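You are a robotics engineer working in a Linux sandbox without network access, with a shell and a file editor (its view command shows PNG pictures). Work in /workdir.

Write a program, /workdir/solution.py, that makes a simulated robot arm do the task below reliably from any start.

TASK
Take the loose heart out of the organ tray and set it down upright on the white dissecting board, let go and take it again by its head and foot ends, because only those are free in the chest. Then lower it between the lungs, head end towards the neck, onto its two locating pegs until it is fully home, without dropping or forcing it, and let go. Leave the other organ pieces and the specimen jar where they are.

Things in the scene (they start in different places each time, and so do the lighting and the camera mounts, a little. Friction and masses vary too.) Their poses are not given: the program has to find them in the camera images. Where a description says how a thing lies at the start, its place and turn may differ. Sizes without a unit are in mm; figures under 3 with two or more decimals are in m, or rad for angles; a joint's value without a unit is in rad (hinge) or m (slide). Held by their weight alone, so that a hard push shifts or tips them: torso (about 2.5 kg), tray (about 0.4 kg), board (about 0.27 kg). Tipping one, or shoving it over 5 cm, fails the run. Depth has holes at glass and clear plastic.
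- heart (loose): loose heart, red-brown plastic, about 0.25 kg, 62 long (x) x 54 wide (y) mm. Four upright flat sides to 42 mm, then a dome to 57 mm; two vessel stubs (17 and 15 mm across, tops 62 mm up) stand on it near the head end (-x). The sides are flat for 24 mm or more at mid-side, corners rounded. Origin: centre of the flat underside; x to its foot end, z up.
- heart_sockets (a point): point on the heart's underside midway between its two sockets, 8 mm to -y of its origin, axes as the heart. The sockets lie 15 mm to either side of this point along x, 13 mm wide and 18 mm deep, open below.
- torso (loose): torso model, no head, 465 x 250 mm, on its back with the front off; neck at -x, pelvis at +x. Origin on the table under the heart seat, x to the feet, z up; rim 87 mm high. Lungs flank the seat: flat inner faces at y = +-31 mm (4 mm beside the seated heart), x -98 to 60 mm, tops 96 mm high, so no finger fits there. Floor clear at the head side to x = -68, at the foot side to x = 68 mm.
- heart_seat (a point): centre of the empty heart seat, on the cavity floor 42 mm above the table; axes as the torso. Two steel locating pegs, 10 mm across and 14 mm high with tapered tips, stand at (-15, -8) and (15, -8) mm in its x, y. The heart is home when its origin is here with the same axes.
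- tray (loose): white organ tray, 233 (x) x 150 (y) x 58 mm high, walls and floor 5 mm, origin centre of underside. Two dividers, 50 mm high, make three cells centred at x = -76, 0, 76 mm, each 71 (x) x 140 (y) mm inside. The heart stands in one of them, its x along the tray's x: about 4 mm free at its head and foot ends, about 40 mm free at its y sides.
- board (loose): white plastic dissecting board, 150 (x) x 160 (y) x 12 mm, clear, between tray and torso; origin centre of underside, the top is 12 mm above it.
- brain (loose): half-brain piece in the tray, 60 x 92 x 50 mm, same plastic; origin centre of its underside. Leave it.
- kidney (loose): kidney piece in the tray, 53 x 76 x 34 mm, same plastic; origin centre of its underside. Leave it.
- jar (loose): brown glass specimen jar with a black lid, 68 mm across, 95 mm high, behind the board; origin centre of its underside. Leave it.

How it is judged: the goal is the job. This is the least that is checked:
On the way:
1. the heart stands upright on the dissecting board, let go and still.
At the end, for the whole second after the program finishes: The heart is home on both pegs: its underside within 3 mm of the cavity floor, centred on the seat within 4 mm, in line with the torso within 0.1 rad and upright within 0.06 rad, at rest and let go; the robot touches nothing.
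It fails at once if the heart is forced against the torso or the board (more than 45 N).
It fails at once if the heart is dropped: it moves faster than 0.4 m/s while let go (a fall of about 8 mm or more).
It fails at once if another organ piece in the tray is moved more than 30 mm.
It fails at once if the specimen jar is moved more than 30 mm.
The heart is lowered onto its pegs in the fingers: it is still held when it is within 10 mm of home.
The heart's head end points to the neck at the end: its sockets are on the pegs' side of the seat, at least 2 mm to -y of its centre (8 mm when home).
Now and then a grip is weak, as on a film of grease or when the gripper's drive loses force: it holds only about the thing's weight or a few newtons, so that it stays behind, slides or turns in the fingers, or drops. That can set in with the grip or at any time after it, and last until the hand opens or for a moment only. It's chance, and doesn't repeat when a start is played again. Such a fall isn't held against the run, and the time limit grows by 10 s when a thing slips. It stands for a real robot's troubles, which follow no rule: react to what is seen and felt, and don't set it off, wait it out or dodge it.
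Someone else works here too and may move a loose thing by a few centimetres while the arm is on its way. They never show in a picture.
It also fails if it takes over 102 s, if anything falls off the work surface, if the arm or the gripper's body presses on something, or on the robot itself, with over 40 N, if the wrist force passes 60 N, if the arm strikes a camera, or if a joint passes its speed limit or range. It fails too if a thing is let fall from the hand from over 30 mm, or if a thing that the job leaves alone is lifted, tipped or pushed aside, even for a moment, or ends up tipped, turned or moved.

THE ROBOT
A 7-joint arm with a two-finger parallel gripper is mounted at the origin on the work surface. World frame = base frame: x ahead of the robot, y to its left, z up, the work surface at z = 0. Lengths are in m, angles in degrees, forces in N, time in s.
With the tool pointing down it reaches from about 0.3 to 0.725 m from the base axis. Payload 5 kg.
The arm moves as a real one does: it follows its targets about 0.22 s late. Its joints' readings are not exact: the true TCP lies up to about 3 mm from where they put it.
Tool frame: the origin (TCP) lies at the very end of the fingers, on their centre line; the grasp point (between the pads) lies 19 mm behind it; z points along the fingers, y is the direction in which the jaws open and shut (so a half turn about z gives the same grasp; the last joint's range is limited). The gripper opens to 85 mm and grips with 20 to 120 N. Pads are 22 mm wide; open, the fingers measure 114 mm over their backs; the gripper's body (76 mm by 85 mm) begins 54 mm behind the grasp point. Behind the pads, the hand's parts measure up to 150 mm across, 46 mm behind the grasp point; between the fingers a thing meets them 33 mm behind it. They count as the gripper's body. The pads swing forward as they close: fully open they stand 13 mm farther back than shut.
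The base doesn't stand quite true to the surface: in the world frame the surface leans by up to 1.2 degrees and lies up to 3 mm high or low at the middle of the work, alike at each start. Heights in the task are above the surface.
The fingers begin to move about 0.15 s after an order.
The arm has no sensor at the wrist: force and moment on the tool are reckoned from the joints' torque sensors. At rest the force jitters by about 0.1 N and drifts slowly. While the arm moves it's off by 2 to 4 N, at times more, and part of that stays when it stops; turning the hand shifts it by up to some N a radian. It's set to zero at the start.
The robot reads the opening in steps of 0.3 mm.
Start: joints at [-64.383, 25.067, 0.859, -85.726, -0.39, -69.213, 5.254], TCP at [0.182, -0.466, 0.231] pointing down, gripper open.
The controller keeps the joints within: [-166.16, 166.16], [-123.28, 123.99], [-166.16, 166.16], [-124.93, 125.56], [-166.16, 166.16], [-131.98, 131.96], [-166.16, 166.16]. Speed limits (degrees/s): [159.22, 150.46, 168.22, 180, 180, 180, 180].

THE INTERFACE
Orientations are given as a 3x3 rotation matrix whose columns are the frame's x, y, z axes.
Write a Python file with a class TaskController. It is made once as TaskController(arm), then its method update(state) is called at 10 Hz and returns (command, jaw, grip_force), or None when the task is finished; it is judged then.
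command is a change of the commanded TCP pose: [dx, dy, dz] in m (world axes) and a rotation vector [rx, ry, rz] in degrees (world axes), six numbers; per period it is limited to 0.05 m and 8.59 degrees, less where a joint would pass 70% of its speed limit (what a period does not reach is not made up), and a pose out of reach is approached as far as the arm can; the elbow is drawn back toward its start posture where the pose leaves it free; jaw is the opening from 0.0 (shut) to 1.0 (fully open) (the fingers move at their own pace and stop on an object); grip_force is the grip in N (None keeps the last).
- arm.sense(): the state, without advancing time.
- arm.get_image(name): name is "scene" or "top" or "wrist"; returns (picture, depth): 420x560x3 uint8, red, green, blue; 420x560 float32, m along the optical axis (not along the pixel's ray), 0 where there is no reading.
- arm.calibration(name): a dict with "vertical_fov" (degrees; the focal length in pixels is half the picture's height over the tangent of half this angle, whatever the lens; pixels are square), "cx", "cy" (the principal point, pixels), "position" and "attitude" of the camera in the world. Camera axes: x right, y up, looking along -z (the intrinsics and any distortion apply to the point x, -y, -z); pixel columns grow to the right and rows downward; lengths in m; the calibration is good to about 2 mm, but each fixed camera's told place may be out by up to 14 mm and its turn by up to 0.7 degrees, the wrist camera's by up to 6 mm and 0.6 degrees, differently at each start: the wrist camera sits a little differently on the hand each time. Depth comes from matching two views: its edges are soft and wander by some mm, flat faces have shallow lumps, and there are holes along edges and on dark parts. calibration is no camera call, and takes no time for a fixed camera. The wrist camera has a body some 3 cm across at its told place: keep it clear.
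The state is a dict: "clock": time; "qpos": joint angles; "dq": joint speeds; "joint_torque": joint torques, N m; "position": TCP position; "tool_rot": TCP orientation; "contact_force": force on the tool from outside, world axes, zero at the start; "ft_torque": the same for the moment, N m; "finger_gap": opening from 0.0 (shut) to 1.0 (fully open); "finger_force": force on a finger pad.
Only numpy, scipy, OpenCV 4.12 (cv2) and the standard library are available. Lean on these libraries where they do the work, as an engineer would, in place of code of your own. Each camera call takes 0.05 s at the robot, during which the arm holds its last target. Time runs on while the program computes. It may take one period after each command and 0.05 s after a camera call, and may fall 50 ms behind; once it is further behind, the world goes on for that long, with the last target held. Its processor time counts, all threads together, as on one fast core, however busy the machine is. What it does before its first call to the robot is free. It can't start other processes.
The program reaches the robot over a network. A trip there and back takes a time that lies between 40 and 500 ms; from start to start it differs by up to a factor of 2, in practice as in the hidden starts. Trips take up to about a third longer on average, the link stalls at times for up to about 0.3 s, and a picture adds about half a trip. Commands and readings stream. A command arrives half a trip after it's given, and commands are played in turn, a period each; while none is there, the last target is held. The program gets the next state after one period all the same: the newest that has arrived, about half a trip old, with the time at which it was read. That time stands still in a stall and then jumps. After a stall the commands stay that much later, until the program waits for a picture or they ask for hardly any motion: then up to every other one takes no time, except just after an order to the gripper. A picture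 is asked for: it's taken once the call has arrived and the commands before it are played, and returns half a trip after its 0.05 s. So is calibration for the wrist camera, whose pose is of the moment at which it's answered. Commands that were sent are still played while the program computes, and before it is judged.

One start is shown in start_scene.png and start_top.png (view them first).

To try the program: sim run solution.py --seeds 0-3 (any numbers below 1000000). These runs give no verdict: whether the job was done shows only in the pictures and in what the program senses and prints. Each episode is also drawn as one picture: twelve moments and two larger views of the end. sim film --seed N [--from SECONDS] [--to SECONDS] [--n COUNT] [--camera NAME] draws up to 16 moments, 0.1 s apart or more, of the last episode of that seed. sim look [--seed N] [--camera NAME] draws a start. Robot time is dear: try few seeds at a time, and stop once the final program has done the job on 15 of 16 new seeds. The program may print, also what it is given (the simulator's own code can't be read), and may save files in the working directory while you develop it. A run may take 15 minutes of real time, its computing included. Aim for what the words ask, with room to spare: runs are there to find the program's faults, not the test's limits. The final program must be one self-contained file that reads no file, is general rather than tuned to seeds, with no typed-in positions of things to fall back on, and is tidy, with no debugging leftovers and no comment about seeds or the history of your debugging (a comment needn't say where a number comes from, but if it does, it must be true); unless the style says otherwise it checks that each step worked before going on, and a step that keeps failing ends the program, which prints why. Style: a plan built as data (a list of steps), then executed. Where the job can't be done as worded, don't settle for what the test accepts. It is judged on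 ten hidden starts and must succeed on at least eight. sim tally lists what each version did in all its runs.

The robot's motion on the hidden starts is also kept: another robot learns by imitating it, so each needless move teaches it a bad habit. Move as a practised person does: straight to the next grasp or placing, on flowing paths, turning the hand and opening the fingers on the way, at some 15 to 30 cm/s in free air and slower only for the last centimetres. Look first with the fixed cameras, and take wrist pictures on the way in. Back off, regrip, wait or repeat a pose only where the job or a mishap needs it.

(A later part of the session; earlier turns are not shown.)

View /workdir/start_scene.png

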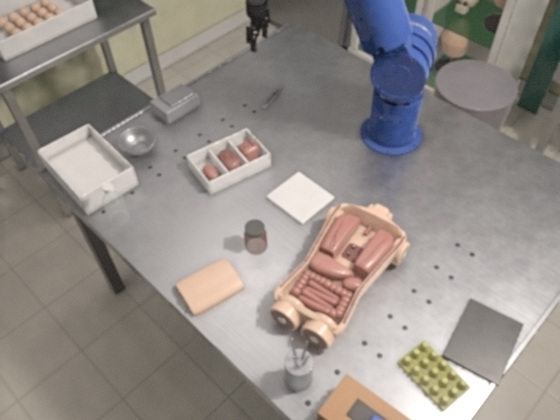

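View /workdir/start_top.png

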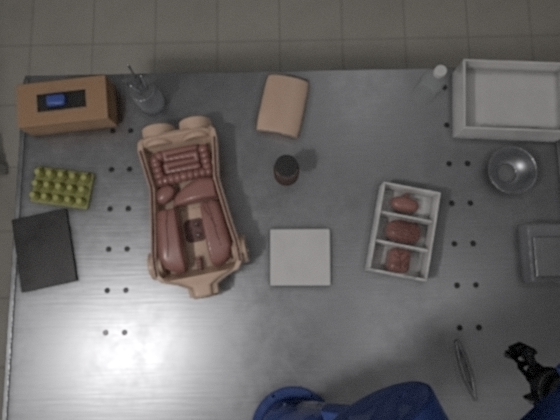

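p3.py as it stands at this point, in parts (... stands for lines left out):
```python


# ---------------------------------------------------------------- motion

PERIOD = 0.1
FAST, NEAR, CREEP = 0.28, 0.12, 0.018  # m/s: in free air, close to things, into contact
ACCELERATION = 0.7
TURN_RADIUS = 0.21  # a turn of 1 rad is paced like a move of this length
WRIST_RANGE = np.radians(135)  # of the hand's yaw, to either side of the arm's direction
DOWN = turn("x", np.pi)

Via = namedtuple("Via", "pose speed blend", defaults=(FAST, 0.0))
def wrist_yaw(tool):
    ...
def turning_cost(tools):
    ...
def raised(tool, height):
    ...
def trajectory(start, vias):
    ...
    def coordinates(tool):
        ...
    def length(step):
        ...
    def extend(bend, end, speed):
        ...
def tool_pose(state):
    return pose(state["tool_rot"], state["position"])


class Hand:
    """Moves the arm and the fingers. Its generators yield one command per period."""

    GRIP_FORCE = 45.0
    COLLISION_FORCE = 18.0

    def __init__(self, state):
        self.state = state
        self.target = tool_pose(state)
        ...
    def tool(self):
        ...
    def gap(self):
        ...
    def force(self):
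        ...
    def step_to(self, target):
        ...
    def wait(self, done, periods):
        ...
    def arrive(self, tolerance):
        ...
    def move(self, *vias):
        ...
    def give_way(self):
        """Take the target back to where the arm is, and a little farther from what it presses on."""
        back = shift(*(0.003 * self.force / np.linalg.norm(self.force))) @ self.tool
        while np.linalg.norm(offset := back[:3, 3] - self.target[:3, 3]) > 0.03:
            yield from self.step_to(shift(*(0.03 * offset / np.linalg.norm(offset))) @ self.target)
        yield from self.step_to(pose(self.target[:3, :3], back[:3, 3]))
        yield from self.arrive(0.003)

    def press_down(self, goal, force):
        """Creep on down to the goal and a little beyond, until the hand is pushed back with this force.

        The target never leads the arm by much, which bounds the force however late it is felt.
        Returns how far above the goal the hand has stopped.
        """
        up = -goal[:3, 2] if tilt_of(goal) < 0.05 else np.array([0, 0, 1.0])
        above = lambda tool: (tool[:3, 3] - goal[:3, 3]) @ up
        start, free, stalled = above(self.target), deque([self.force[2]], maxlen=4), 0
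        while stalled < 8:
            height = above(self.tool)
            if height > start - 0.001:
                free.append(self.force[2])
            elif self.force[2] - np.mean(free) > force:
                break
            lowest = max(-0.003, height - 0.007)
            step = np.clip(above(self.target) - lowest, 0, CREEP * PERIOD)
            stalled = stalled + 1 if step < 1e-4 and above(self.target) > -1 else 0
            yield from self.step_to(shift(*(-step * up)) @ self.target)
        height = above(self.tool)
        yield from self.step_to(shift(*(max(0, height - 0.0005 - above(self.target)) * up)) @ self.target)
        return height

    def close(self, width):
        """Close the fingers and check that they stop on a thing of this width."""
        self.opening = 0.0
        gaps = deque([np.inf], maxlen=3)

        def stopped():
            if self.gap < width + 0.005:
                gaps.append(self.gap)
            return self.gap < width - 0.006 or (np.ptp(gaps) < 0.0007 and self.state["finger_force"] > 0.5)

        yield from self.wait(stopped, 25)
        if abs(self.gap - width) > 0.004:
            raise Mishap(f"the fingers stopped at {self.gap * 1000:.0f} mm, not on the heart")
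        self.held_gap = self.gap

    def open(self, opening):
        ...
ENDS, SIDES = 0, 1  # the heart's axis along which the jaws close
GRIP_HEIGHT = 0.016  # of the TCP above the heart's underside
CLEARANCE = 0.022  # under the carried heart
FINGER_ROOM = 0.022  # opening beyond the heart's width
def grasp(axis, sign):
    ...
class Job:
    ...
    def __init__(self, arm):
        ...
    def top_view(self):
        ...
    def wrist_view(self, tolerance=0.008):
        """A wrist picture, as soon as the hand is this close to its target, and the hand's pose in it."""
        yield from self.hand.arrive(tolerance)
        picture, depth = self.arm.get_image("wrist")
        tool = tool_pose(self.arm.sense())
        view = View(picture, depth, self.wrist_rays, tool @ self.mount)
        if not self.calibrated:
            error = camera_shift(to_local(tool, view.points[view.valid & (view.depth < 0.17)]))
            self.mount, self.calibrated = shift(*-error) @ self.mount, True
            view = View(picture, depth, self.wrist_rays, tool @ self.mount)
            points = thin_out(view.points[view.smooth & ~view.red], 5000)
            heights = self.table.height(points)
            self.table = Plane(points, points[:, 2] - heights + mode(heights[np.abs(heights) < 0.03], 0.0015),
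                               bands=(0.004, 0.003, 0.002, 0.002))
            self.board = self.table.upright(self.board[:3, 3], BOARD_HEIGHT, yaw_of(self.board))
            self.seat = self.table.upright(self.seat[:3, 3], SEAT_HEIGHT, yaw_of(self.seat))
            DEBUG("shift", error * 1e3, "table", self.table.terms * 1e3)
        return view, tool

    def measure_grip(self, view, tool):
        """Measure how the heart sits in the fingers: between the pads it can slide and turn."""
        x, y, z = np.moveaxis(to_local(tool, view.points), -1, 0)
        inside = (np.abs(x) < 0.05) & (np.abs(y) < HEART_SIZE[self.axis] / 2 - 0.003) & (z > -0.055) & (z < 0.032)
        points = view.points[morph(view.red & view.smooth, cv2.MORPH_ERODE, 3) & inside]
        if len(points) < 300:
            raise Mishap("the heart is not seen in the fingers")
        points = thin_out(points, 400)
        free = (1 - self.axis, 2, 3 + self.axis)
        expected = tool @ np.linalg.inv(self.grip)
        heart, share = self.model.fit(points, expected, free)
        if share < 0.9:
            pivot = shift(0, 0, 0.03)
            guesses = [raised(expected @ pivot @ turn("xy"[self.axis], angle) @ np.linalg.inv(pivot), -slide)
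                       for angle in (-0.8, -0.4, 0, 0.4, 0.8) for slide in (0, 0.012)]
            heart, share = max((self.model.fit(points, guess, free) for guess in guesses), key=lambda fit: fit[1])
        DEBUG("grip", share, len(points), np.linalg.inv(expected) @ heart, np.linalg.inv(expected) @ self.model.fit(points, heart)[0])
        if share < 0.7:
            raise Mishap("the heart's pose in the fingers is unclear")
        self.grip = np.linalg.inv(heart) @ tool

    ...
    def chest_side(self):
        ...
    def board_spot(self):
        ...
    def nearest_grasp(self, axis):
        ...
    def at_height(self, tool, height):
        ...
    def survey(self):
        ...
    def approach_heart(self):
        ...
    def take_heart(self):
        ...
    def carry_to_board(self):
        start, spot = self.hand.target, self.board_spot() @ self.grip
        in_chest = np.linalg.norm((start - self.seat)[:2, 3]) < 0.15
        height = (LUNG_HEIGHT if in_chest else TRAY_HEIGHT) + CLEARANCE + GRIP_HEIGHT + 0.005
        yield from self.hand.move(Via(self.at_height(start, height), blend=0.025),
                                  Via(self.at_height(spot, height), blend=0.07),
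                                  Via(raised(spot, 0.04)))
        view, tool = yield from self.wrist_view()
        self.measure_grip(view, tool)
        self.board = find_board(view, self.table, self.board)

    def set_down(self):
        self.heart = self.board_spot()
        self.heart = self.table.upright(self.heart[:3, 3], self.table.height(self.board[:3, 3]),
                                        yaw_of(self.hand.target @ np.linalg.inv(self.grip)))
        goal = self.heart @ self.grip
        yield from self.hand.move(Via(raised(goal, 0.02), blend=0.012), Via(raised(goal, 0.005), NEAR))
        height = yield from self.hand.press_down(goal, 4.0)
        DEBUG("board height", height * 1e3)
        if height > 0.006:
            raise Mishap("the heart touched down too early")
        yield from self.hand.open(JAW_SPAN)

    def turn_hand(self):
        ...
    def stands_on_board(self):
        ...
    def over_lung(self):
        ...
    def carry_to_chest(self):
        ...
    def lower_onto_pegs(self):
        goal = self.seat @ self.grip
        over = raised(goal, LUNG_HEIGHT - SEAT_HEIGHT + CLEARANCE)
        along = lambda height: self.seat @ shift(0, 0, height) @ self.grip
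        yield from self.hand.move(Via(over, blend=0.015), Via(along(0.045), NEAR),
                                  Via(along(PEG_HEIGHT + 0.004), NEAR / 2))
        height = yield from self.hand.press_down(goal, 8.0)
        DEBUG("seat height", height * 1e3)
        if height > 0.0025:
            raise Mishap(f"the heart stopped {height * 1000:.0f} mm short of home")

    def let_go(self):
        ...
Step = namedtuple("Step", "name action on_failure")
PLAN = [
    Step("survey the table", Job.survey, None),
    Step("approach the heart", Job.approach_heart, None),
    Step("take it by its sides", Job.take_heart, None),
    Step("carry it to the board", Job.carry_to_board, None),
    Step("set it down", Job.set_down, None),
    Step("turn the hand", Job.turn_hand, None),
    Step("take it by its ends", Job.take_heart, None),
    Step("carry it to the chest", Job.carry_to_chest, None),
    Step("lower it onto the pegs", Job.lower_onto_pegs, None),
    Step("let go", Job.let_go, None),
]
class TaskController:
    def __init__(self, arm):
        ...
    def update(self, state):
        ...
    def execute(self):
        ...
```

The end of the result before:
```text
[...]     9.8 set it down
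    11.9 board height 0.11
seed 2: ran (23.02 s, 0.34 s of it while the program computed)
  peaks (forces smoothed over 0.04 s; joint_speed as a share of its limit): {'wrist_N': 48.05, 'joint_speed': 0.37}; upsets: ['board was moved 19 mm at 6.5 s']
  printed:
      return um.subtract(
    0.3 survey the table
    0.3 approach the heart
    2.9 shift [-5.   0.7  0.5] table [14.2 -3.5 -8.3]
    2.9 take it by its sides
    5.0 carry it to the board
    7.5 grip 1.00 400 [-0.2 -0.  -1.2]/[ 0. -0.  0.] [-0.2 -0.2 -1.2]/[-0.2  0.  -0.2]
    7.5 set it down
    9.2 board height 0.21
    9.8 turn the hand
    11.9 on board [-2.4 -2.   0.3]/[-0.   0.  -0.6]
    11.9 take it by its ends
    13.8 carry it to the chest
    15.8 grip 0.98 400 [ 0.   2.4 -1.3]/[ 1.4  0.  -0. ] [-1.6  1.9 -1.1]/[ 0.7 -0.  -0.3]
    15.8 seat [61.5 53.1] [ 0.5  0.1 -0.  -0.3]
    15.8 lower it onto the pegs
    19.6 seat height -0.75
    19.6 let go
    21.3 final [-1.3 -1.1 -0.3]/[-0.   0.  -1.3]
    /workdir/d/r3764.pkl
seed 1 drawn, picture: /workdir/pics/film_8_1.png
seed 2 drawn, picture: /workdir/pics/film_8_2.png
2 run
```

```bash
cd /workdir; cat > tr.py <<'E'
import pickle,sys,numpy as np
np.set_printoptions(precision=1,suppress=True,linewidth=200,floatmode='fixed')
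d=pickle.load(open(sys.argv[1],'rb')); a,b=map(float,sys.argv[2:4])
for st,T,o in d['log']:
    if a<=st['clock']<=b: print('%.2f'%st['clock'],'cmd',T[:3,3]*1e3,'pos',st['position']*1e3,'F',st['contact_force'],'M',st['ft_torque']*10,'gap %.1f/%.0f ff %.1f'%(st['finger_gap']*85,o*1e3,st['finger_force']))
E
python3 tr.py d/r3764.pkl 3.9 10.5;  python3 tr.py d/r3764.pkl 15 21
```

View /workdir/pics/film_8_2.png

```text
3.96 cmd [ 615.9 -364.8   23.2] pos [ 615.3 -365.7   57.7] F [-0.3  0.9  1.6] M [-1.8  0.7 -0.5] gap 76.1/76 ff 0.0
4.08 cmd [ 615.9 -364.8   23.2] pos [ 615.4 -365.4   41.3] F [2.1 0.5 1.6] M [-1.7  1.5  1.2] gap 76.1/76 ff 0.0
4.17 cmd [ 615.9 -364.8   23.2] pos [ 615.4 -365.1   32.6] F [0.6 0.0 1.8] M [-1.5  1.0  0.6] gap 76.1/76 ff 0.0
4.28 cmd [ 615.9 -364.8   23.2] pos [ 615.6 -365.1   27.2] F [0.9 0.5 2.5] M [-2.1  1.2  0.5] gap 76.1/0 ff 0.0
4.37 cmd [ 615.9 -364.8   23.2] pos [ 616.0 -365.2   25.7] F [1.6 0.6 2.6] M [-2.3  1.5  0.9] gap 76.1/0 ff 0.0
4.47 cmd [ 615.9 -364.8   23.2] pos [ 616.0 -365.1   25.1] F [2.0 1.0 3.0] M [-2.5  1.8  1.2] gap 76.1/0 ff 0.0
4.58 cmd [ 615.9 -364.8   23.2] pos [ 615.6 -364.8   24.3] F [2.0 1.3 3.4] M [-3.0  1.9  1.1] gap 72.6/0 ff 0.0
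4.67 cmd [ 615.9 -364.8   23.2] pos [ 615.1 -364.4   23.5] F [2.2 0.9 3.3] M [-2.7  2.0  1.4] gap 58.4/0 ff 0.0
4.77 cmd [ 615.9 -364.8   23.2] pos [ 614.9 -364.5   23.5] F [ 2.4  2.8 24.4] M [2.7 1.6 1.3] gap 52.6/0 ff 46.9
4.86 cmd [ 615.9 -364.8   23.2] pos [ 614.8 -364.4   23.5] F [ 4.9 -0.5  9.4] M [-4.0 -1.9  1.4] gap 52.6/0 ff 45.7
4.97 cmd [ 615.9 -364.8   26.4] pos [ 614.6 -364.3   23.5] F [ 3.9  0.9 15.0] M [-1.1 -0.6  1.6] gap 52.6/0 ff 47.0
5.05 cmd [ 615.9 -364.8   35.9] pos [ 614.6 -364.3   23.5] F [-1.0  3.6 19.1] M [3.8 8.3 1.9] gap 52.6/0 ff 47.6
5.16 cmd [ 615.9 -364.8   51.9] pos [ 614.6 -364.3   23.5] F [ 0.4  2.8 16.7] M [2.4 5.9 1.8] gap 52.6/0 ff 47.4
5.27 cmd [ 615.9 -364.8   73.3] pos [ 614.7 -364.2   23.6] F [2.6 0.4 1.2] M [-2.9  2.5  1.7] gap 52.6/0 ff 47.2
5.37 cmd [ 615.2 -362.6   90.5] pos [ 615.8 -364.0   24.3] F [ 2.9  1.0 -0.7] M [-2.9  0.2  0.8] gap 52.6/0 ff 47.5
5.47 cmd [ 612.6 -353.9   99.9] pos [ 613.8 -363.1   28.1] F [ 1.3  1.2 -3.0] M [-1.2  1.2  1.0] gap 52.6/0 ff 47.6
5.56 cmd [ 607.8 -337.6  102.5] pos [ 612.9 -363.8   39.8] F [ 0.1  1.9 -3.2] M [-1.4  0.6 -0.2] gap 52.6/0 ff 47.6
5.67 cmd [ 601.0 -314.9  102.3] pos [ 613.9 -366.3   63.1] F [ 0.5  0.8 -2.8] M [-1.0  0.3 -0.0] gap 52.6/0 ff 47.6
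5.77 cmd [ 593.3 -289.3  102.1] pos [ 615.8 -365.0   83.3] F [-0.2 -0.8 -2.5] M [-0.7  1.1  0.3] gap 52.6/0 ff 47.6
5.86 cmd [ 585.7 -263.7  101.9] pos [ 618.1 -356.9   96.1] F [ 1.7 -1.5 -1.0] M [-1.6 -1.2  0.2] gap 52.6/0 ff 47.6
5.97 cmd [ 578.0 -238.1  101.7] pos [ 611.8 -338.9  101.2] F [ 0.2  0.8 -1.9] M [-1.6  0.1 -0.4] gap 52.6/0 ff 47.6
6.07 cmd [ 570.4 -212.5  101.5] pos [ 605.3 -320.0  102.9] F [ 0.1  0.4 -3.1] M [-0.7  0.0 -0.2] gap 52.6/0 ff 47.6
6.15 cmd [ 562.7 -186.8  101.3] pos [ 599.4 -301.5  104.2] F [ 1.1  0.6 -3.0] M [-0.6  0.5  0.6] gap 52.6/0 ff 47.6
6.27 cmd [ 555.1 -161.2  101.1] pos [ 591.2 -272.7  105.3] F [ 1.8 -1.1 -3.9] M [1.1 0.4 1.4] gap 52.6/0 ff 47.6
6.36 cmd [ 547.4 -135.6  100.9] pos [ 584.6 -249.4  105.6] F [ 1.3 -1.5 -4.5] M [1.5 0.2 1.2] gap 52.6/0 ff 47.6
6.47 cmd [ 539.8 -110.0  100.5] pos [ 576.3 -221.7  105.5] F [-1.3  0.3 -4.0] M [ 0.8 -0.7 -0.9] gap 52.6/0 ff 47.6
6.57 cmd [532.6 -85.8  98.8] pos [ 568.7 -196.9  105.3] F [-0.6 -0.3 -3.8] M [ 0.7 -0.2 -0.4] gap 52.6/0 ff 47.6
6.66 cmd [527.2 -67.7  95.0] pos [ 561.9 -174.2  105.0] F [-0.3  0.3 -3.6] M [ 0.2 -0.2 -0.3] gap 52.6/0 ff 47.6
6.77 cmd [524.0 -57.1  88.7] pos [ 553.6 -146.9  104.6] F [ 2.3  0.3 -4.3] M [0.8 0.8 1.6] gap 52.6/0 ff 47.6
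6.86 cmd [523.5 -55.4  79.9] pos [ 546.7 -123.7  104.2] F [ 0.9  0.9 -2.8] M [-0.4  0.6  0.5] gap 52.6/0 ff 47.6
6.96 cmd [523.5 -55.4  70.5] pos [539.6 -99.5 103.1] F [-0.2  1.6 -2.7] M [-0.2  0.2 -0.4] gap 52.6/0 ff 47.6
7.08 cmd [523.5 -55.4  67.3] pos [532.9 -76.1  99.9] F [-0.7  0.3 -3.4] M [ 1.5 -0.0 -0.3] gap 52.6/0 ff 47.6
7.17 cmd [523.5 -55.4  67.3] pos [529.7 -63.9  95.3] F [-1.2  1.6 -2.9] M [ 0.2  0.9 -0.4] gap 52.6/0 ff 47.6
7.26 cmd [523.5 -55.4  67.3] pos [529.0 -58.5  90.8] F [-2.1  1.8 -1.4] M [-0.6 -0.3 -1.8] gap 52.6/0 ff 47.6
7.38 cmd [523.5 -55.4  67.3] pos [526.9 -57.5  81.1] F [-1.1  2.9 -2.0] M [-1.8  0.0 -1.4] gap 52.6/0 ff 47.6
7.46 cmd [524.3 -57.0  64.9] pos [524.6 -57.5  73.9] F [-1.1  2.4 -3.2] M [-1.4 -0.0 -1.5] gap 52.6/0 ff 47.6
7.80 cmd [526.9 -62.0  58.0] pos [523.8 -56.1  68.5] F [-1.5  1.6 -3.1] M [-0.6 -0.4 -1.5] gap 52.6/0 ff 47.6
7.91 cmd [529.8 -67.6  46.2] pos [523.9 -55.9  68.5] F [-1.5  1.4 -3.2] M [-0.3 -0.5 -1.3] gap 52.6/0 ff 47.6
8.01 cmd [530.0 -68.1  37.4] pos [524.0 -56.0  67.8] F [-1.0  1.3 -2.4] M [-0.5 -0.3 -1.0] gap 52.6/0 ff 47.6
8.11 cmd [530.0 -68.1  34.4] pos [523.7 -56.4  64.2] F [-0.9  1.9 -1.4] M [-1.4 -0.0 -1.0] gap 52.6/0 ff 47.6
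8.21 cmd [530.0 -68.1  34.4] pos [524.2 -58.4  56.8] F [-1.4  2.6 -2.5] M [-1.0  0.2 -1.2] gap 52.6/0 ff 47.6
8.30 cmd [530.0 -68.1  34.4] pos [526.7 -62.3  48.7] F [-1.0  2.4 -3.0] M [-1.2 -0.8 -1.5] gap 52.6/0 ff 47.6
8.41 cmd [530.1 -68.1  33.0] pos [527.6 -66.2  40.0] F [ 0.0  1.5 -3.1] M [-1.4  0.0 -0.4] gap 52.6/0 ff 47.6
8.51 cmd [530.1 -68.1  31.2] pos [527.6 -67.8  35.8] F [ 0.6  1.2 -3.3] M [-0.8  0.6  0.4] gap 52.6/0 ff 47.6
8.61 cmd [530.1 -68.1  29.4] pos [528.9 -68.8  35.3] F [ 0.2  0.9 -3.3] M [-0.3  0.2 -0.0] gap 52.6/0 ff 47.6
8.72 cmd [530.1 -68.1  28.7] pos [530.3 -69.7  35.7] F [ 0.0  0.6 -3.3] M [ 0.1 -0.4 -0.3] gap 52.6/0 ff 47.6
8.81 cmd [530.1 -68.1  27.8] pos [530.5 -70.1  34.8] F [ 0.6  0.2 -3.3] M [0.2 0.1 0.3] gap 52.6/0 ff 47.6
8.91 cmd [530.1 -68.1  26.4] pos [530.1 -70.6  32.9] F [ 1.1  0.4 -3.3] M [-0.0  0.5  0.7] gap 52.6/0 ff 47.6
9.01 cmd [530.1 -68.1  26.4] pos [529.7 -70.5  30.8] F [ 1.2  0.5 -3.2] M [-0.3  0.6  0.8] gap 52.6/0 ff 47.6
9.11 cmd [530.1 -68.1  29.1] pos [529.6 -69.9  29.6] F [-2.7 -1.4 18.5] M [-1.3  7.0  0.2] gap 52.6/0 ff 49.9
9.21 cmd [530.1 -68.1  29.1] pos [530.0 -69.9  29.6] F [-6.1 -0.7 24.0] M [ 2.6 13.0  1.2] gap 52.6/85 ff 50.5
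9.31 cmd [530.1 -68.1  29.1] pos [530.0 -69.9  29.5] F [-13.2   3.8  47.9] M [13.1 25.2  1.5] gap 52.6/85 ff 53.3
9.41 cmd [530.1 -68.1  29.1] pos [530.0 -69.9  29.5] F [-10.2   2.0  35.6] M [ 9.0 20.0  1.5] gap 52.6/85 ff 51.9
9.51 cmd [530.1 -68.1  29.1] pos [530.1 -69.8  29.6] F [ 2.0 -0.2 -0.4] M [ 0.6 -0.5  0.5] gap 52.9/85 ff 26.3
9.61 cmd [530.1 -68.1  29.1] pos [530.5 -69.2  29.5] F [0.4 0.1 0.1] M [0.1 0.2 0.2] gap 66.8/85 ff 0.0
9.62 cmd [530.1 -68.1  29.1] pos [530.5 -69.2  29.5] F [ 0.1  0.1 -0.1] M [-0.1  0.3  0.0] gap 67.7/85 ff 0.0
9.81 cmd [530.1 -68.1  32.5] pos [531.1 -68.7  29.9] F [-0.0  0.2 -0.0] M [ 0.0  0.1 -0.1] gap 85.1/85 ff 0.0
9.92 cmd [530.1 -68.1  42.8] pos [531.3 -68.7  30.0] F [-0.1  0.0 -0.4] M [0.3 0.0 0.0] gap 85.1/85 ff 0.0
10.01 cmd [530.1 -68.1  54.8] pos [530.9 -68.6  29.5] F [ 0.1  0.0 -0.1] M [ 0.2  0.2 -0.0] gap 85.1/85 ff 0.0
10.11 cmd [530.1 -68.1  59.6] pos [530.8 -68.5  29.3] F [ 0.2  0.1 -0.2] M [0.3 0.1 0.2] gap 85.1/85 ff 0.0
10.21 cmd [530.1 -68.1  60.4] pos [531.1 -68.4  29.7] F [ 0.8  0.0 -0.4] M [ 0.3 -0.2  0.3] gap 85.1/85 ff 0.0
10.31 cmd [530.1 -68.1  61.4] pos [528.0 -68.3  31.9] F [ 0.9  0.1 -2.3] M [1.1 0.3 0.8] gap 85.1/85 ff 0.0
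10.41 cmd [530.0 -68.1  62.6] pos [528.0 -68.6  41.1] F [-0.0  0.2 -1.5] M [ 1.0 -0.2 -0.1] gap 85.1/85 ff 0.0
15.00 cmd [508.3 130.6 132.4] pos [526.2  12.1 133.2] F [-3.1  2.2 -2.9] M [-1.0 -1.6  0.9] gap 60.0/0 ff 49.3
15.09 cmd [506.8 147.2 132.3] pos [523.7  37.1 133.9] F [-4.6  2.8 -3.3] M [-1.1 -1.6  1.0] gap 60.0/0 ff 49.3
15.20 cmd [505.9 157.2 132.3] pos [519.9  66.5 133.8] F [-4.3  1.1 -3.3] M [-0.2 -2.0 -0.3] gap 60.0/0 ff 49.3
15.30 cmd [505.5 160.5 132.3] pos [514.9  92.3 133.8] F [-2.4  2.1 -4.2] M [-0.3 -0.0  0.7] gap 60.0/0 ff 49.3
15.40 cmd [505.5 160.5 132.3] pos [511.3 115.8 135.2] F [-1.3  1.5 -2.1] M [-0.1 -0.6  0.7] gap 60.0/0 ff 49.3
15.50 cmd [505.5 160.5 132.3] pos [510.2 135.4 136.9] F [-2.8  3.2 -1.1] M [-0.6 -2.3  1.3] gap 60.0/0 ff 49.3
15.59 cmd [505.5 160.5 132.3] pos [508.7 147.7 136.6] F [-3.7  2.9 -1.4] M [-0.5 -2.3  0.9] gap 60.0/0 ff 49.3
15.71 cmd [505.5 160.5 132.3] pos [506.8 156.0 134.5] F [-3.2  1.8 -2.1] M [-0.2 -1.9  0.4] gap 60.0/0 ff 49.3
15.80 cmd [506.8 163.5 132.6] pos [505.9 159.1 133.1] F [-3.6  2.1 -2.7] M [-0.7 -1.7  0.7] gap 60.0/0 ff 49.3
16.23 cmd [510.6 172.2 133.5] pos [506.1 159.3 133.0] F [-3.5  2.6 -1.8] M [-1.2 -2.3  1.3] gap 60.0/0 ff 49.3
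16.34 cmd [516.7 186.4 134.9] pos [505.8 160.0 132.9] F [-3.4  2.3 -2.1] M [-1.3 -2.1  1.1] gap 60.0/0 ff 49.2
16.43 cmd [521.6 197.9 133.8] pos [505.9 160.9 133.0] F [-3.3  2.4 -2.5] M [-1.4 -1.7  1.4] gap 60.0/0 ff 49.3
16.53 cmd [523.6 202.9 125.3] pos [507.3 163.8 133.7] F [-3.2  1.0 -2.8] M [-1.5 -1.1  0.7] gap 60.0/0 ff 49.2
16.64 cmd [523.4 203.2 113.5] pos [510.7 172.9 134.7] F [-4.3  1.9 -3.1] M [-0.3 -0.9  0.5] gap 60.0/0 ff 49.3
16.73 cmd [523.3 203.3 104.6] pos [515.7 182.4 135.2] F [-3.2  0.7 -3.2] M [-0.2 -1.1 -0.1] gap 60.0/0 ff 49.3
16.79 cmd [523.4 203.2  98.9] pos [518.6 188.5 134.3] F [-3.4  0.4 -3.3] M [ 0.7 -1.2 -0.7] gap 60.0/0 ff 49.3
16.79 cmd [523.4 203.2  93.2] pos [518.6 188.5 134.3] F [-3.4  0.4 -3.3] M [ 0.7 -1.2 -0.7] gap 60.0/0 ff 49.3
17.02 cmd [523.5 203.2  87.4] pos [519.7 201.5 117.7] F [-3.1  1.0 -4.7] M [0.4 0.0 0.1] gap 60.0/0 ff 49.3
17.14 cmd [523.6 203.2  81.7] pos [523.0 204.3 109.8] F [-3.9  1.6 -4.2] M [ 0.1 -1.0  0.1] gap 60.0/0 ff 49.3
17.23 cmd [523.6 203.2  78.6] pos [524.7 203.8 105.5] F [-3.4  1.8 -3.8] M [-0.0 -1.4  0.4] gap 60.0/0 ff 49.3
17.34 cmd [523.6 203.2  78.6] pos [524.4 202.3  98.6] F [-3.6  2.0 -3.3] M [-0.8 -1.3  0.8] gap 60.0/0 ff 49.3
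17.44 cmd [523.6 203.2  78.6] pos [524.2 202.4  92.6] F [-3.3  1.5 -4.6] M [-0.0 -0.3  0.5] gap 60.0/0 ff 49.3
17.52 cmd [523.6 203.2  78.6] pos [524.1 202.6  87.6] F [-2.6  1.8 -4.6] M [-0.1 -0.2  0.8] gap 60.0/0 ff 49.3
17.64 cmd [523.7 203.1  76.8] pos [523.9 202.1  82.2] F [-2.6  1.4 -4.6] M [-0.1 -0.1  0.6] gap 60.0/0 ff 49.3
17.74 cmd [523.7 203.1  75.0] pos [524.1 201.7  80.3] F [-2.6  1.6 -4.1] M [-0.2 -0.3  0.7] gap 60.0/0 ff 49.3
17.83 cmd [523.7 203.0  73.2] pos [524.1 202.1  79.8] F [-2.8  1.6 -3.9] M [-0.1 -0.7  0.7] gap 60.0/0 ff 49.3
17.93 cmd [523.7 203.0  72.5] pos [524.0 202.4  79.6] F [-2.9  1.4 -3.9] M [-0.1 -0.5  0.4] gap 60.0/0 ff 49.3
18.04 cmd [523.7 203.0  71.5] pos [524.1 202.7  78.5] F [-2.6  1.2 -3.5] M [-0.1 -0.7  0.3] gap 60.0/0 ff 49.3
18.13 cmd [523.7 202.9  70.0] pos [524.1 202.7  77.0] F [-2.6  1.7 -3.2] M [-0.3 -1.1  0.7] gap 60.0/0 ff 49.3
18.23 cmd [523.7 202.9  68.2] pos [524.1 202.7  75.2] F [-2.3  2.1 -2.6] M [-0.7 -1.4  1.1] gap 60.0/0 ff 49.3
18.32 cmd [523.8 202.9  66.9] pos [524.1 202.8  74.0] F [-2.5  2.4 -2.3] M [-0.7 -1.6  1.3] gap 60.0/0 ff 49.3
18.43 cmd [523.8 202.8  65.8] pos [524.1 202.8  72.8] F [-2.6  2.6 -2.0] M [-0.8 -1.9  1.3] gap 60.0/0 ff 49.3
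18.53 cmd [523.8 202.8  64.5] pos [523.7 202.5  71.5] F [-2.7  2.5 -2.5] M [-0.9 -1.5  1.2] gap 60.0/0 ff 49.3
18.64 cmd [523.8 202.7  62.9] pos [523.8 202.6  69.9] F [-2.7  3.7 -1.5] M [ 1.3 -2.1  1.5] gap 60.0/0 ff 49.3
18.73 cmd [523.8 202.7  61.6] pos [524.0 203.0  68.6] F [-3.1  5.7  1.5] M [ 5.9 -1.0  1.4] gap 60.0/0 ff 49.6
18.84 cmd [523.8 202.7  60.2] pos [523.8 203.4  67.2] F [-4.1  6.7 -1.1] M [7.2 1.5 1.8] gap 60.0/0 ff 49.3
18.93 cmd [523.8 202.6  59.0] pos [523.8 203.4  66.0] F [-4.0  7.7 -0.8] M [8.8 1.3 2.1] gap 60.0/0 ff 49.4
18.97 cmd [523.8 202.6  58.4] pos [523.8 203.3  65.4] F [-3.6  8.0 -1.1] M [ 8.2 -0.1  2.5] gap 60.0/0 ff 49.4
18.97 cmd [523.8 202.6  58.4] pos [523.8 203.3  65.4] F [-3.6  8.0 -1.1] M [ 8.2 -0.1  2.5] gap 60.0/0 ff 49.4
19.23 cmd [523.8 202.6  57.6] pos [523.9 202.4  61.8] F [-3.3  8.1 -1.6] M [ 8.1 -0.7  2.7] gap 60.0/0 ff 49.4
19.34 cmd [523.8 202.6  57.6] pos [523.9 202.3  60.9] F [-3.2  7.7 -1.4] M [ 7.4 -0.7  2.6] gap 60.0/0 ff 49.4
19.43 cmd [523.8 202.6  57.6] pos [523.9 202.4  60.3] F [-3.3  7.8 -1.4] M [ 7.5 -0.2  2.5] gap 60.0/0 ff 49.4
19.54 cmd [523.8 202.6  59.3] pos [523.9 202.0  59.8] F [-5.8  7.8 14.2] M [10.3  6.2  2.7] gap 60.0/0 ff 51.5
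19.63 cmd [523.8 202.6  59.3] pos [523.9 202.0  59.8] F [-7.1  7.5 18.5] M [10.4  8.7  2.8] gap 60.0/80 ff 52.0
19.73 cmd [523.8 202.6  59.3] pos [523.9 201.8  59.6] F [-8.0  7.1 26.5] M [11.1 11.9  2.7] gap 60.0/80 ff 53.1
19.83 cmd [523.8 202.6  59.3] pos [523.9 201.7  59.5] F [-8.2  8.1 33.2] M [12.9 13.9  2.9] gap 60.3/80 ff 54.1
19.93 cmd [523.8 202.6  59.3] pos [523.9 201.7  59.6] F [-6.3  8.3 29.9] M [13.1 10.1  2.8] gap 60.3/80 ff 53.9
20.04 cmd [523.8 202.6  59.3] pos [523.8 201.8  59.6] F [-1.9  9.1 24.0] M [14.6  1.0  2.7] gap 60.0/80 ff 53.3
20.13 cmd [523.8 202.6  59.3] pos [523.6 201.4  59.3] F [-3.1  3.3 -0.6] M [-1.5 -0.8  2.0] gap 70.6/80 ff 0.0
20.22 cmd [523.8 202.6  62.4] pos [523.5 200.9  59.1] F [-3.0  3.6 -0.4] M [-1.3 -1.0  2.1] gap 79.7/80 ff 0.0
20.32 cmd [523.8 202.6  71.6] pos [523.2 201.2  59.0] F [-3.0  3.5 -0.5] M [-1.1 -0.8  1.9] gap 80.0/80 ff 0.0
20.44 cmd [523.8 202.6  86.9] pos [522.9 201.6  58.9] F [-2.9  3.3 -0.7] M [-1.0 -0.7  1.8] gap 80.0/80 ff 0.0
20.53 cmd [523.8 202.6 106.8] pos [522.7 201.7  58.8] F [-2.7  3.2 -0.8] M [-0.9 -0.4  1.8] gap 80.0/80 ff 0.0
20.63 cmd [523.8 202.6 122.1] pos [523.2 201.9  59.1] F [-3.0  3.1 -0.9] M [-1.0 -0.4  1.6] gap 80.0/80 ff 0.0
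20.73 cmd [523.8 202.6 131.3] pos [523.6 202.2  60.0] F [-3.3  2.8 -1.5] M [-0.6 -0.5  1.4] gap 80.0/80 ff 0.0
20.83 cmd [523.8 202.6 134.3] pos [521.5 201.1  62.7] F [-3.2  2.7 -2.6] M [-0.5  0.2  1.4] gap 80.0/80 ff 0.0
20.94 cmd [523.8 202.6 134.3] pos [521.3 200.7  75.2] F [-3.6  3.0 -2.6] M [-0.7  0.1  1.7] gap 80.0/80 ff 0.0
```

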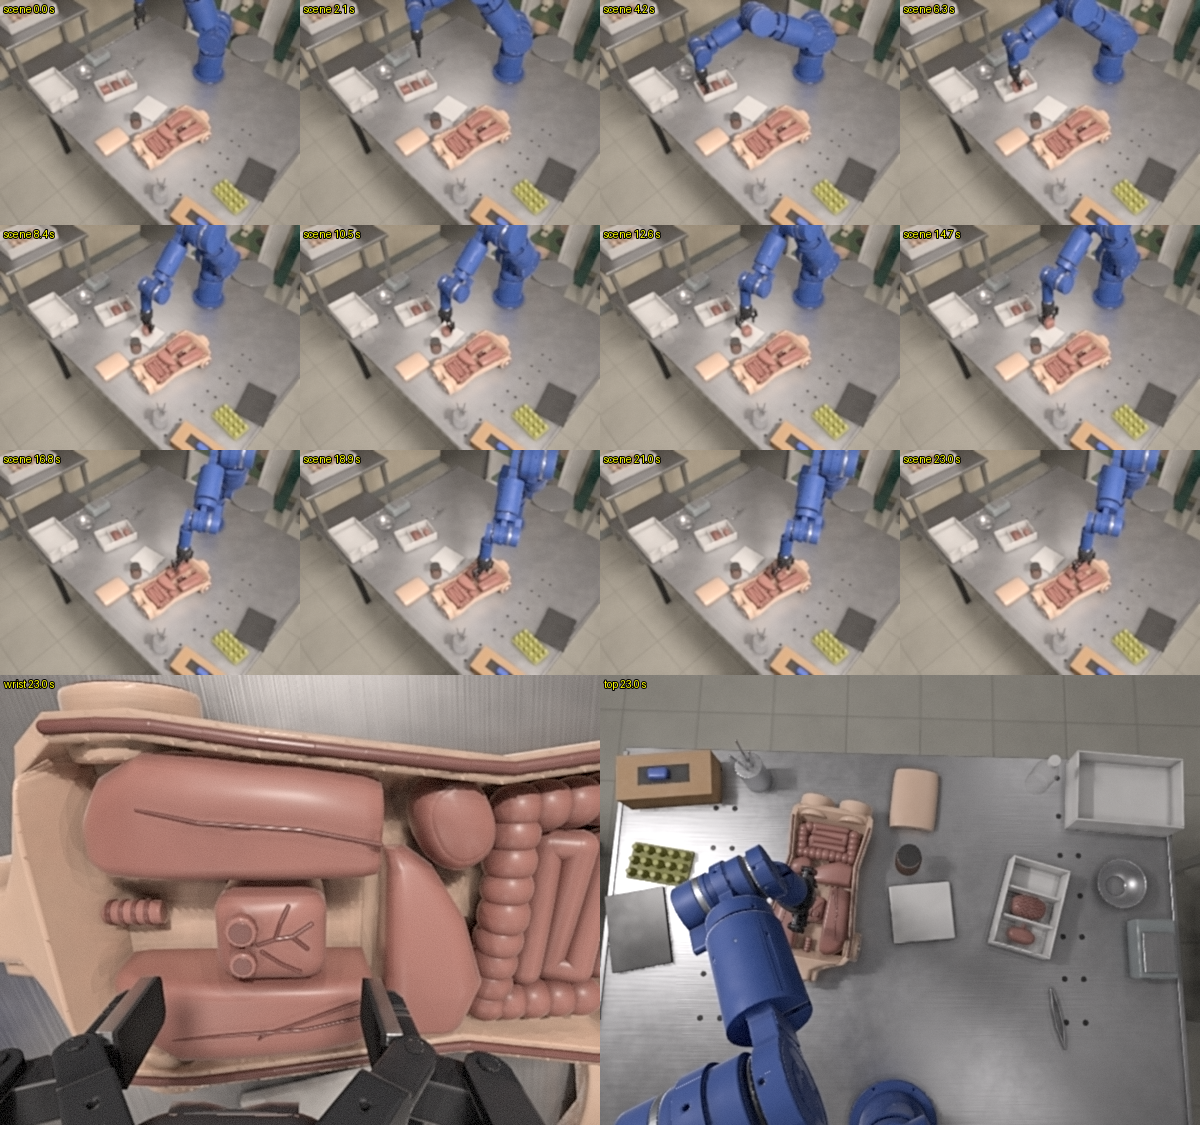

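```bash
cd /workdir; cat > pv.py <<'E'
import pickle,sys,numpy as np,cv2
t=[]
for fn in sys.argv[1:]:
  d=pickle.load(open(fn,'rb'))
  for n,im,dep,s0,s1 in d['pics'][1:]:
    im=im[...,::-1].copy(); cv2.putText(im,'%.1f'%s0['clock'],(5,20),0,.7,(0,255,255),2); t.append(im)
    print(n,s0['clock'],round(s1['clock']-s0['clock'],2),((s1['position']-s0['position'])*1e3).round(1))
while len(t)%3: t.append(t[0]*0)
cv2.imwrite('a.png',np.vstack([np.hstack(t[i:i+3]) for i in range(0,len(t),3)]))
E
python3 pv.py d/r3764.pkl
```

View /workdir/a.png

```text
wrist 2.925 0.24 [ 5.9  2.  -1.9]
wrist 7.4583 0.25 [-0.9  1.2 -5.5]
wrist 11.9083 0.29 [-3.1 -0.4 -0.2]
wrist 15.8 0.26 [ 0.8 -0.9  0.2]
wrist 21.3333 0.27 [-1.7  1.7  3.4]
```

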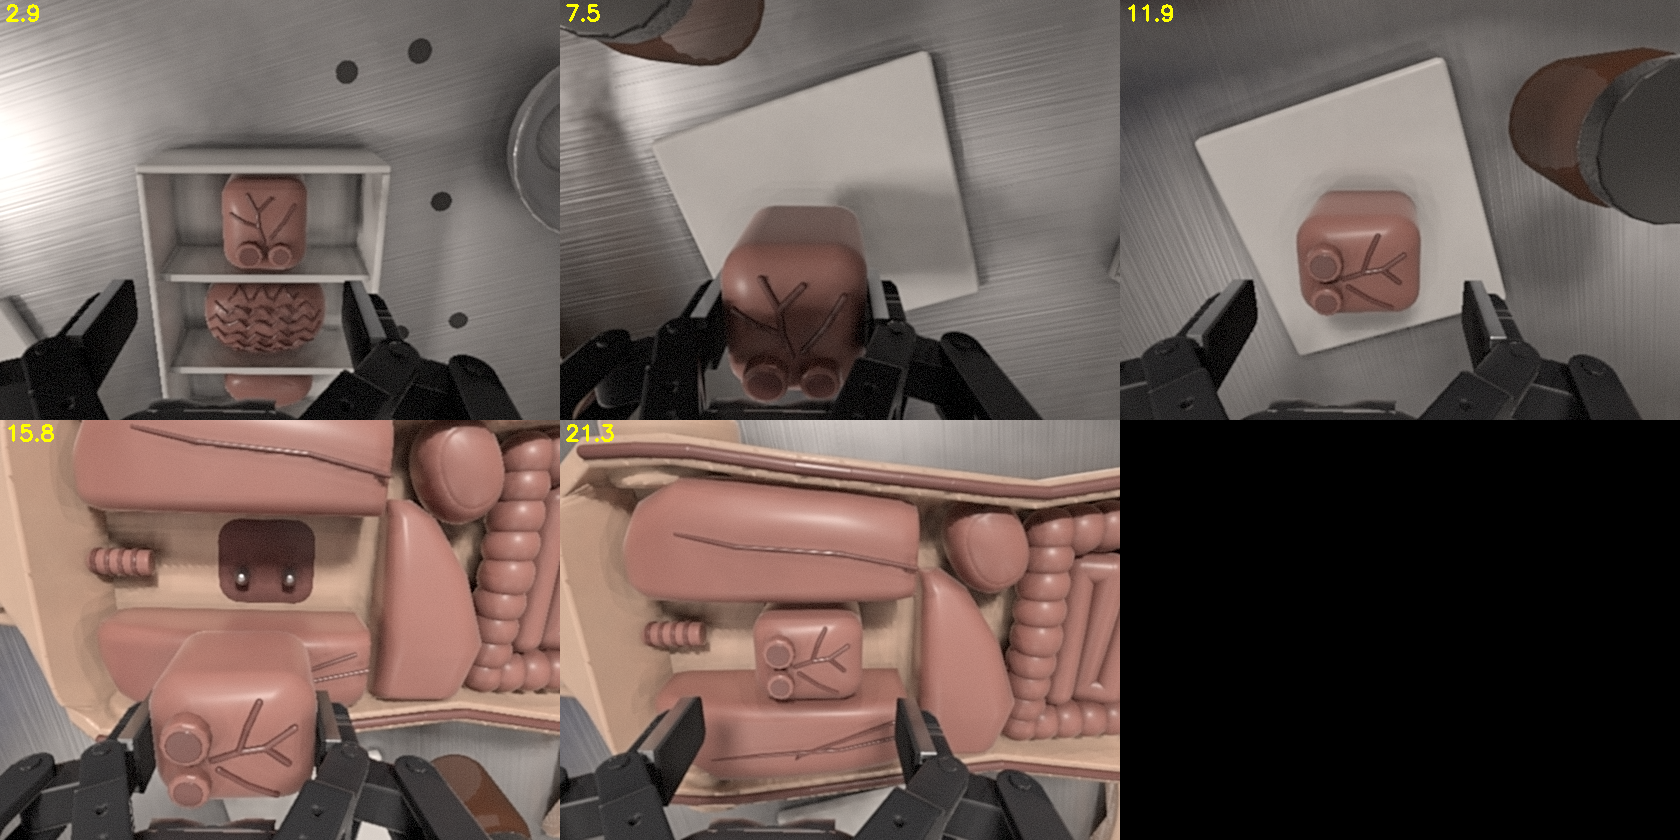

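```bash
cd /workdir; python3 - <<'E'
s=open('p3.py').read()
a=s.index('    def press_down'); b=s.index('    def close(')
s=s[:a]+'''    def feel_down(self, goal, lowest, force):
        """Creep down, to this height above the goal at the lowest, until pushed back with this force.

        The arm is stiff and its readings come late, so the target never leads it by much.
        Returns the height reached and whether the hand has met something there.
        """
        up = -goal[:3, 2] if tilt_of(goal) < 0.05 else np.array([0, 0, 1.0])

        def above(tool):
            return (tool[:3, 3] - goal[:3, 3]) @ up

        free = deque([self.force[2]], maxlen=5)
        for _ in range(60):
            height = above(self.tool)
            if self.force[2] - np.median(free) > force:
                yield from self.step_to(shift(*(max(0, height - above(self.target)) * up)) @ self.target)
                return height, True
            if height < lowest + 0.0004:
                break
            free.append(self.force[2])
            step = np.clip(above(self.target) - max(lowest, height - self.LEAD), 0, CREEP * PERIOD)
            yield from self.step_to(shift(*(-step * up)) @ self.target)
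        return height, False

'''+s[b:]
s=s.replace('0.28, 0.12, 0.018','0.28, 0.12, 0.005').replace('GRIP_FORCE = 45.0','GRIP_FORCE = 22.0\n    LEAD = 0.002').replace('COLLISION_FORCE = 18.0','COLLISION_FORCE = 16.0')
s=s.replace('deque([np.inf], maxlen=3)','deque([JAW_SPAN], maxlen=3)')
s=s.replace('''raised(goal, 0.005), NEAR))
        height = yield from self.hand.press_down(goal, 4.0)
        DEBUG("board height", height * 1e3)''','''raised(goal, 0.002), NEAR / 2))
        height, touched = yield from self.hand.feel_down(goal, -0.002, 3.0)
        DEBUG("board height", height * 1e3, touched)
        self.heart = self.hand.tool @ np.linalg.inv(self.grip)''')
s=s.replace('''Via(along(PEG_HEIGHT + 0.004), NEAR / 2))
        height = yield from self.hand.press_down(goal, 8.0)
        DEBUG("seat height", height * 1e3)''','''Via(along(PEG_HEIGHT + 0.0015), NEAR / 2))
        height, touched = yield from self.hand.feel_down(goal, PEG_HEIGHT - 0.005, 10.0)
        DEBUG("peg height", height * 1e3, touched)
        if not touched:
            yield from self.hand.move(Via(along(0.0015), NEAR / 6))
            height, touched = yield from self.hand.feel_down(goal, -0.0015, 5.0)
        DEBUG("seat height", height * 1e3, touched, np.linalg.inv(self.seat) @ self.hand.tool @ np.linalg.inv(self.grip))''')
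s=s.replace('''        picture, depth = self.arm.get_image("wrist")
        tool = tool_pose(self.arm.sense())
''','''        before = self.arm.sense()
        picture, depth = self.arm.get_image("wrist")
        tool = tool_pose(self.arm.sense())
        # The picture is taken late in the time between the two readings.
        tool[:3, 3] += 0.25 * (before["position"] - tool[:3, 3])
''')
s=s.replace('''Via(raised(spot, 0.04)))
        view, tool = yield from self.wrist_view()''','''Via(raised(spot, 0.04)))
        view, tool = yield from self.wrist_view(0.003)''')
s=s.replace('''        DEBUG("grip", share,''','''        DUMP(self.axis, to_local(tool, view.points[morph(view.red & view.smooth, cv2.MORPH_ERODE, 3) & inside]), np.linalg.inv(self.grip))
        DEBUG("grip", share,''')
open('p3.py','w').write(s)
s=open('dev.py').read()
s=s.replace('class Spy','HELD=[]\ndef DUMP(*a): HELD.append(a)\nclass Spy').replace('msg=MSG,','msg=MSG,held=HELD,')
open('dev.py','w').write(s)
E
cat p1.py p2.py p3.py dev.py > run.py; sim run run.py --seeds 0-1; sim run run.py --seeds 3-5
```

```text
seed 0: ran (18.17 s, 0.44 s of it while the program computed)
  peaks (forces smoothed over 0.04 s; joint_speed as a share of its limit): {'wrist_N': 40.1, 'joint_speed': 0.36}
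  printed:
    0.1 survey the table
    0.1 approach the heart
    3.1 shift [-3.5  2.  -3.5] table [12.3  5.3 -5.2]
    3.1 take it by its sides
    5.4 carry it to the board
    7.8 grip 1.00 400 [ 4.5 -0.  -1. ]/[-0.  -0.1  0. ] [ 4.5  0.3 -1. ]/[ 0.6 -0.1  0.3]
    7.8 set it down
    10.4 board height -0.24 True
    11.0 turn the hand
    13.1 on board [-3.2 -0.4  0.7]/[ 0.   0.  -0.9]
    13.1 take it by its ends
    take it by its ends: the fingers stopped at 72 mm, not on the heart
    /workdir/d/r5595.pkl
seed 1: ran (11.29 s, 0.65 s of it while the program computed)
  peaks (forces smoothed over 0.04 s; joint_speed as a share of its limit): {'wrist_N': 4.93, 'joint_speed': 0.25}
  printed:
    0.1 survey the table
    0.1 approach the heart
    5.4 shift [-2.8 -4.  -1.7] table [ 9.1  2.8 -6.6]
    5.4 take it by its sides
    take it by its sides: the fingers stopped at 61 mm, not on the heart
    /workdir/d/r5596.pkl
seed 0 drawn, picture: /workdir/pics/film_10_0.png
seed 1 drawn, picture: /workdir/pics/film_10_1.png
2 run
seed 3: ran (29.16 s, 0.33 s of it while the program computed)
  peaks (forces smoothed over 0.04 s; joint_speed as a share of its limit): {'wrist_N': 43.83, 'joint_speed': 0.35}; upsets: ['board was moved 25 mm at 2.3 s']
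  printed:
    0.1 survey the table
    0.1 approach the heart
    4.2 shift [ 0.1  0.2 -3.2] table [11.5  8.2 -8.2]
    4.2 take it by its sides
    6.6 carry it to the board
    9.1 grip 1.00 400 [ 2.  -0.  -0.9]/[-0. -0.  0.] [ 2.   0.1 -0.9]/[ 0.8 -0.   0.6]
    9.1 set it down
    11.6 board height 0.54 True
    12.2 turn the hand
    14.3 on board [-0.8  0.6 -1.2]/[ 0.1 -0.1  0. ]
    14.3 take it by its ends
    16.6 carry it to the chest
    19.1 grip 0.98 400 [ 0.  -0.8  0.9]/[-0.3 -0.   0. ] [-1.  -0.7  1.1]/[-0.5 -0.7  0.3]
    19.1 seat [61.  53.6] [ 0.2 -0.8 -0.1 -1. ]
    19.1 lower it onto the pegs
    24.1 peg height 9.28 False
    25.9 seat height 0.33 True [-0.  -0.3  0.3]/[-0.1  0.  -0. ]
    25.9 let go
    27.4 final [ 0.  -0.3 -0.8]/[0.  0.  0.3]
    /workdir/d/r7211.pkl
seed 4: ran (26.6 s, 0.31 s of it while the program computed)
  peaks (forces smoothed over 0.04 s; joint_speed as a share of its limit): {'wrist_N': 37.97, 'joint_speed': 0.37}
  printed:
    0.1 survey the table
    0.1 approach the heart
    2.8 shift [ 0.8 -0.1  3.5] table [13.6  0.5 -5.3]
    2.8 take it by its sides
    5.1 carry it to the board
    7.8 grip 1.00 400 [ 4.   0.  -1.1]/[ 0.  -0.4 -0. ] [ 4.  -0.3 -1.1]/[ 0.3 -0.4  0.5]
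    7.8 set it down
    10.2 board height 0.45 True
    10.7 turn the hand
    12.7 on board [-0.9  0.6  0.7]/[ 0.1 -0.1  0.5]
    12.7 take it by its ends
    14.5 carry it to the chest
    16.8 grip 0.99 400 [ 0.   1.  -1.6]/[ 1.1 -0.   0. ] [-1.4  0.8 -1.4]/[ 0.7 -0.1 -0.3]
    16.8 seat [60.4 53. ] [ 0.3  0.9 -0.3  0.8]
    16.8 lower it onto the pegs
    21.0 peg height 9.36 False
    23.5 seat height -0.77 True [ 0.2 -0.4 -0.8]/[ 0.1 -0.   0. ]
    23.5 let go
    24.9 final [-1.1 -1.2 -0.4]/[ 0.  -0.  -0.4]
    /workdir/d/r7213.pkl
seed 5: ran (29.23 s, 0.53 s of it while the program computed)
  peaks (forces smoothed over 0.04 s; joint_speed as a share of its limit): {'wrist_N': 31.26, 'joint_speed': 0.36}
  printed:
    0.1 survey the table
    0.1 approach the heart
    5.0 shift [3.6 1.4 2.4] table [12.5  1.1 -7.5]
    5.0 take it by its sides
    7.1 carry it to the board
    9.7 grip 0.99 400 [ 1.   0.  -0.1]/[ 0. -0. -0.] [ 1.1 -0.  -0.1]/[ 0.4 -0.1 -0.2]
    9.7 set it down
    11.9 board height 0.38 True
    12.5 turn the hand
    14.6 on board [-1.5  0.3 -1.2]/[ 0.   0.  -0.3]
    14.6 take it by its ends
    16.7 carry it to the chest
    18.9 grip 0.98 400 [ 0.  -0.1  1.9]/[-0.5  0.   0. ] [-1.3 -0.1  2.1]/[-0.6 -0.   0.3]
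    18.9 seat [61.1 53.8] [ 0.  -0.  -0.  -0.7]
    18.9 lower it onto the pegs
    23.9 peg height 9.36 False
    25.9 seat height 0.20 True [ 0.4 -0.4  0. ]/[-0.1 -0.  -0. ]
    25.9 let go
    27.4 final [-0.8 -1.  -0.2]/[ 0.  -0.   1.1]
    /workdir/d/r7214.pkl
seed 3 drawn, picture: /workdir/pics/film_13_3.png
seed 4 drawn, picture: /workdir/pics/film_13_4.png
seed 5 drawn, picture: /workdir/pics/film_13_5.png
3 run
```

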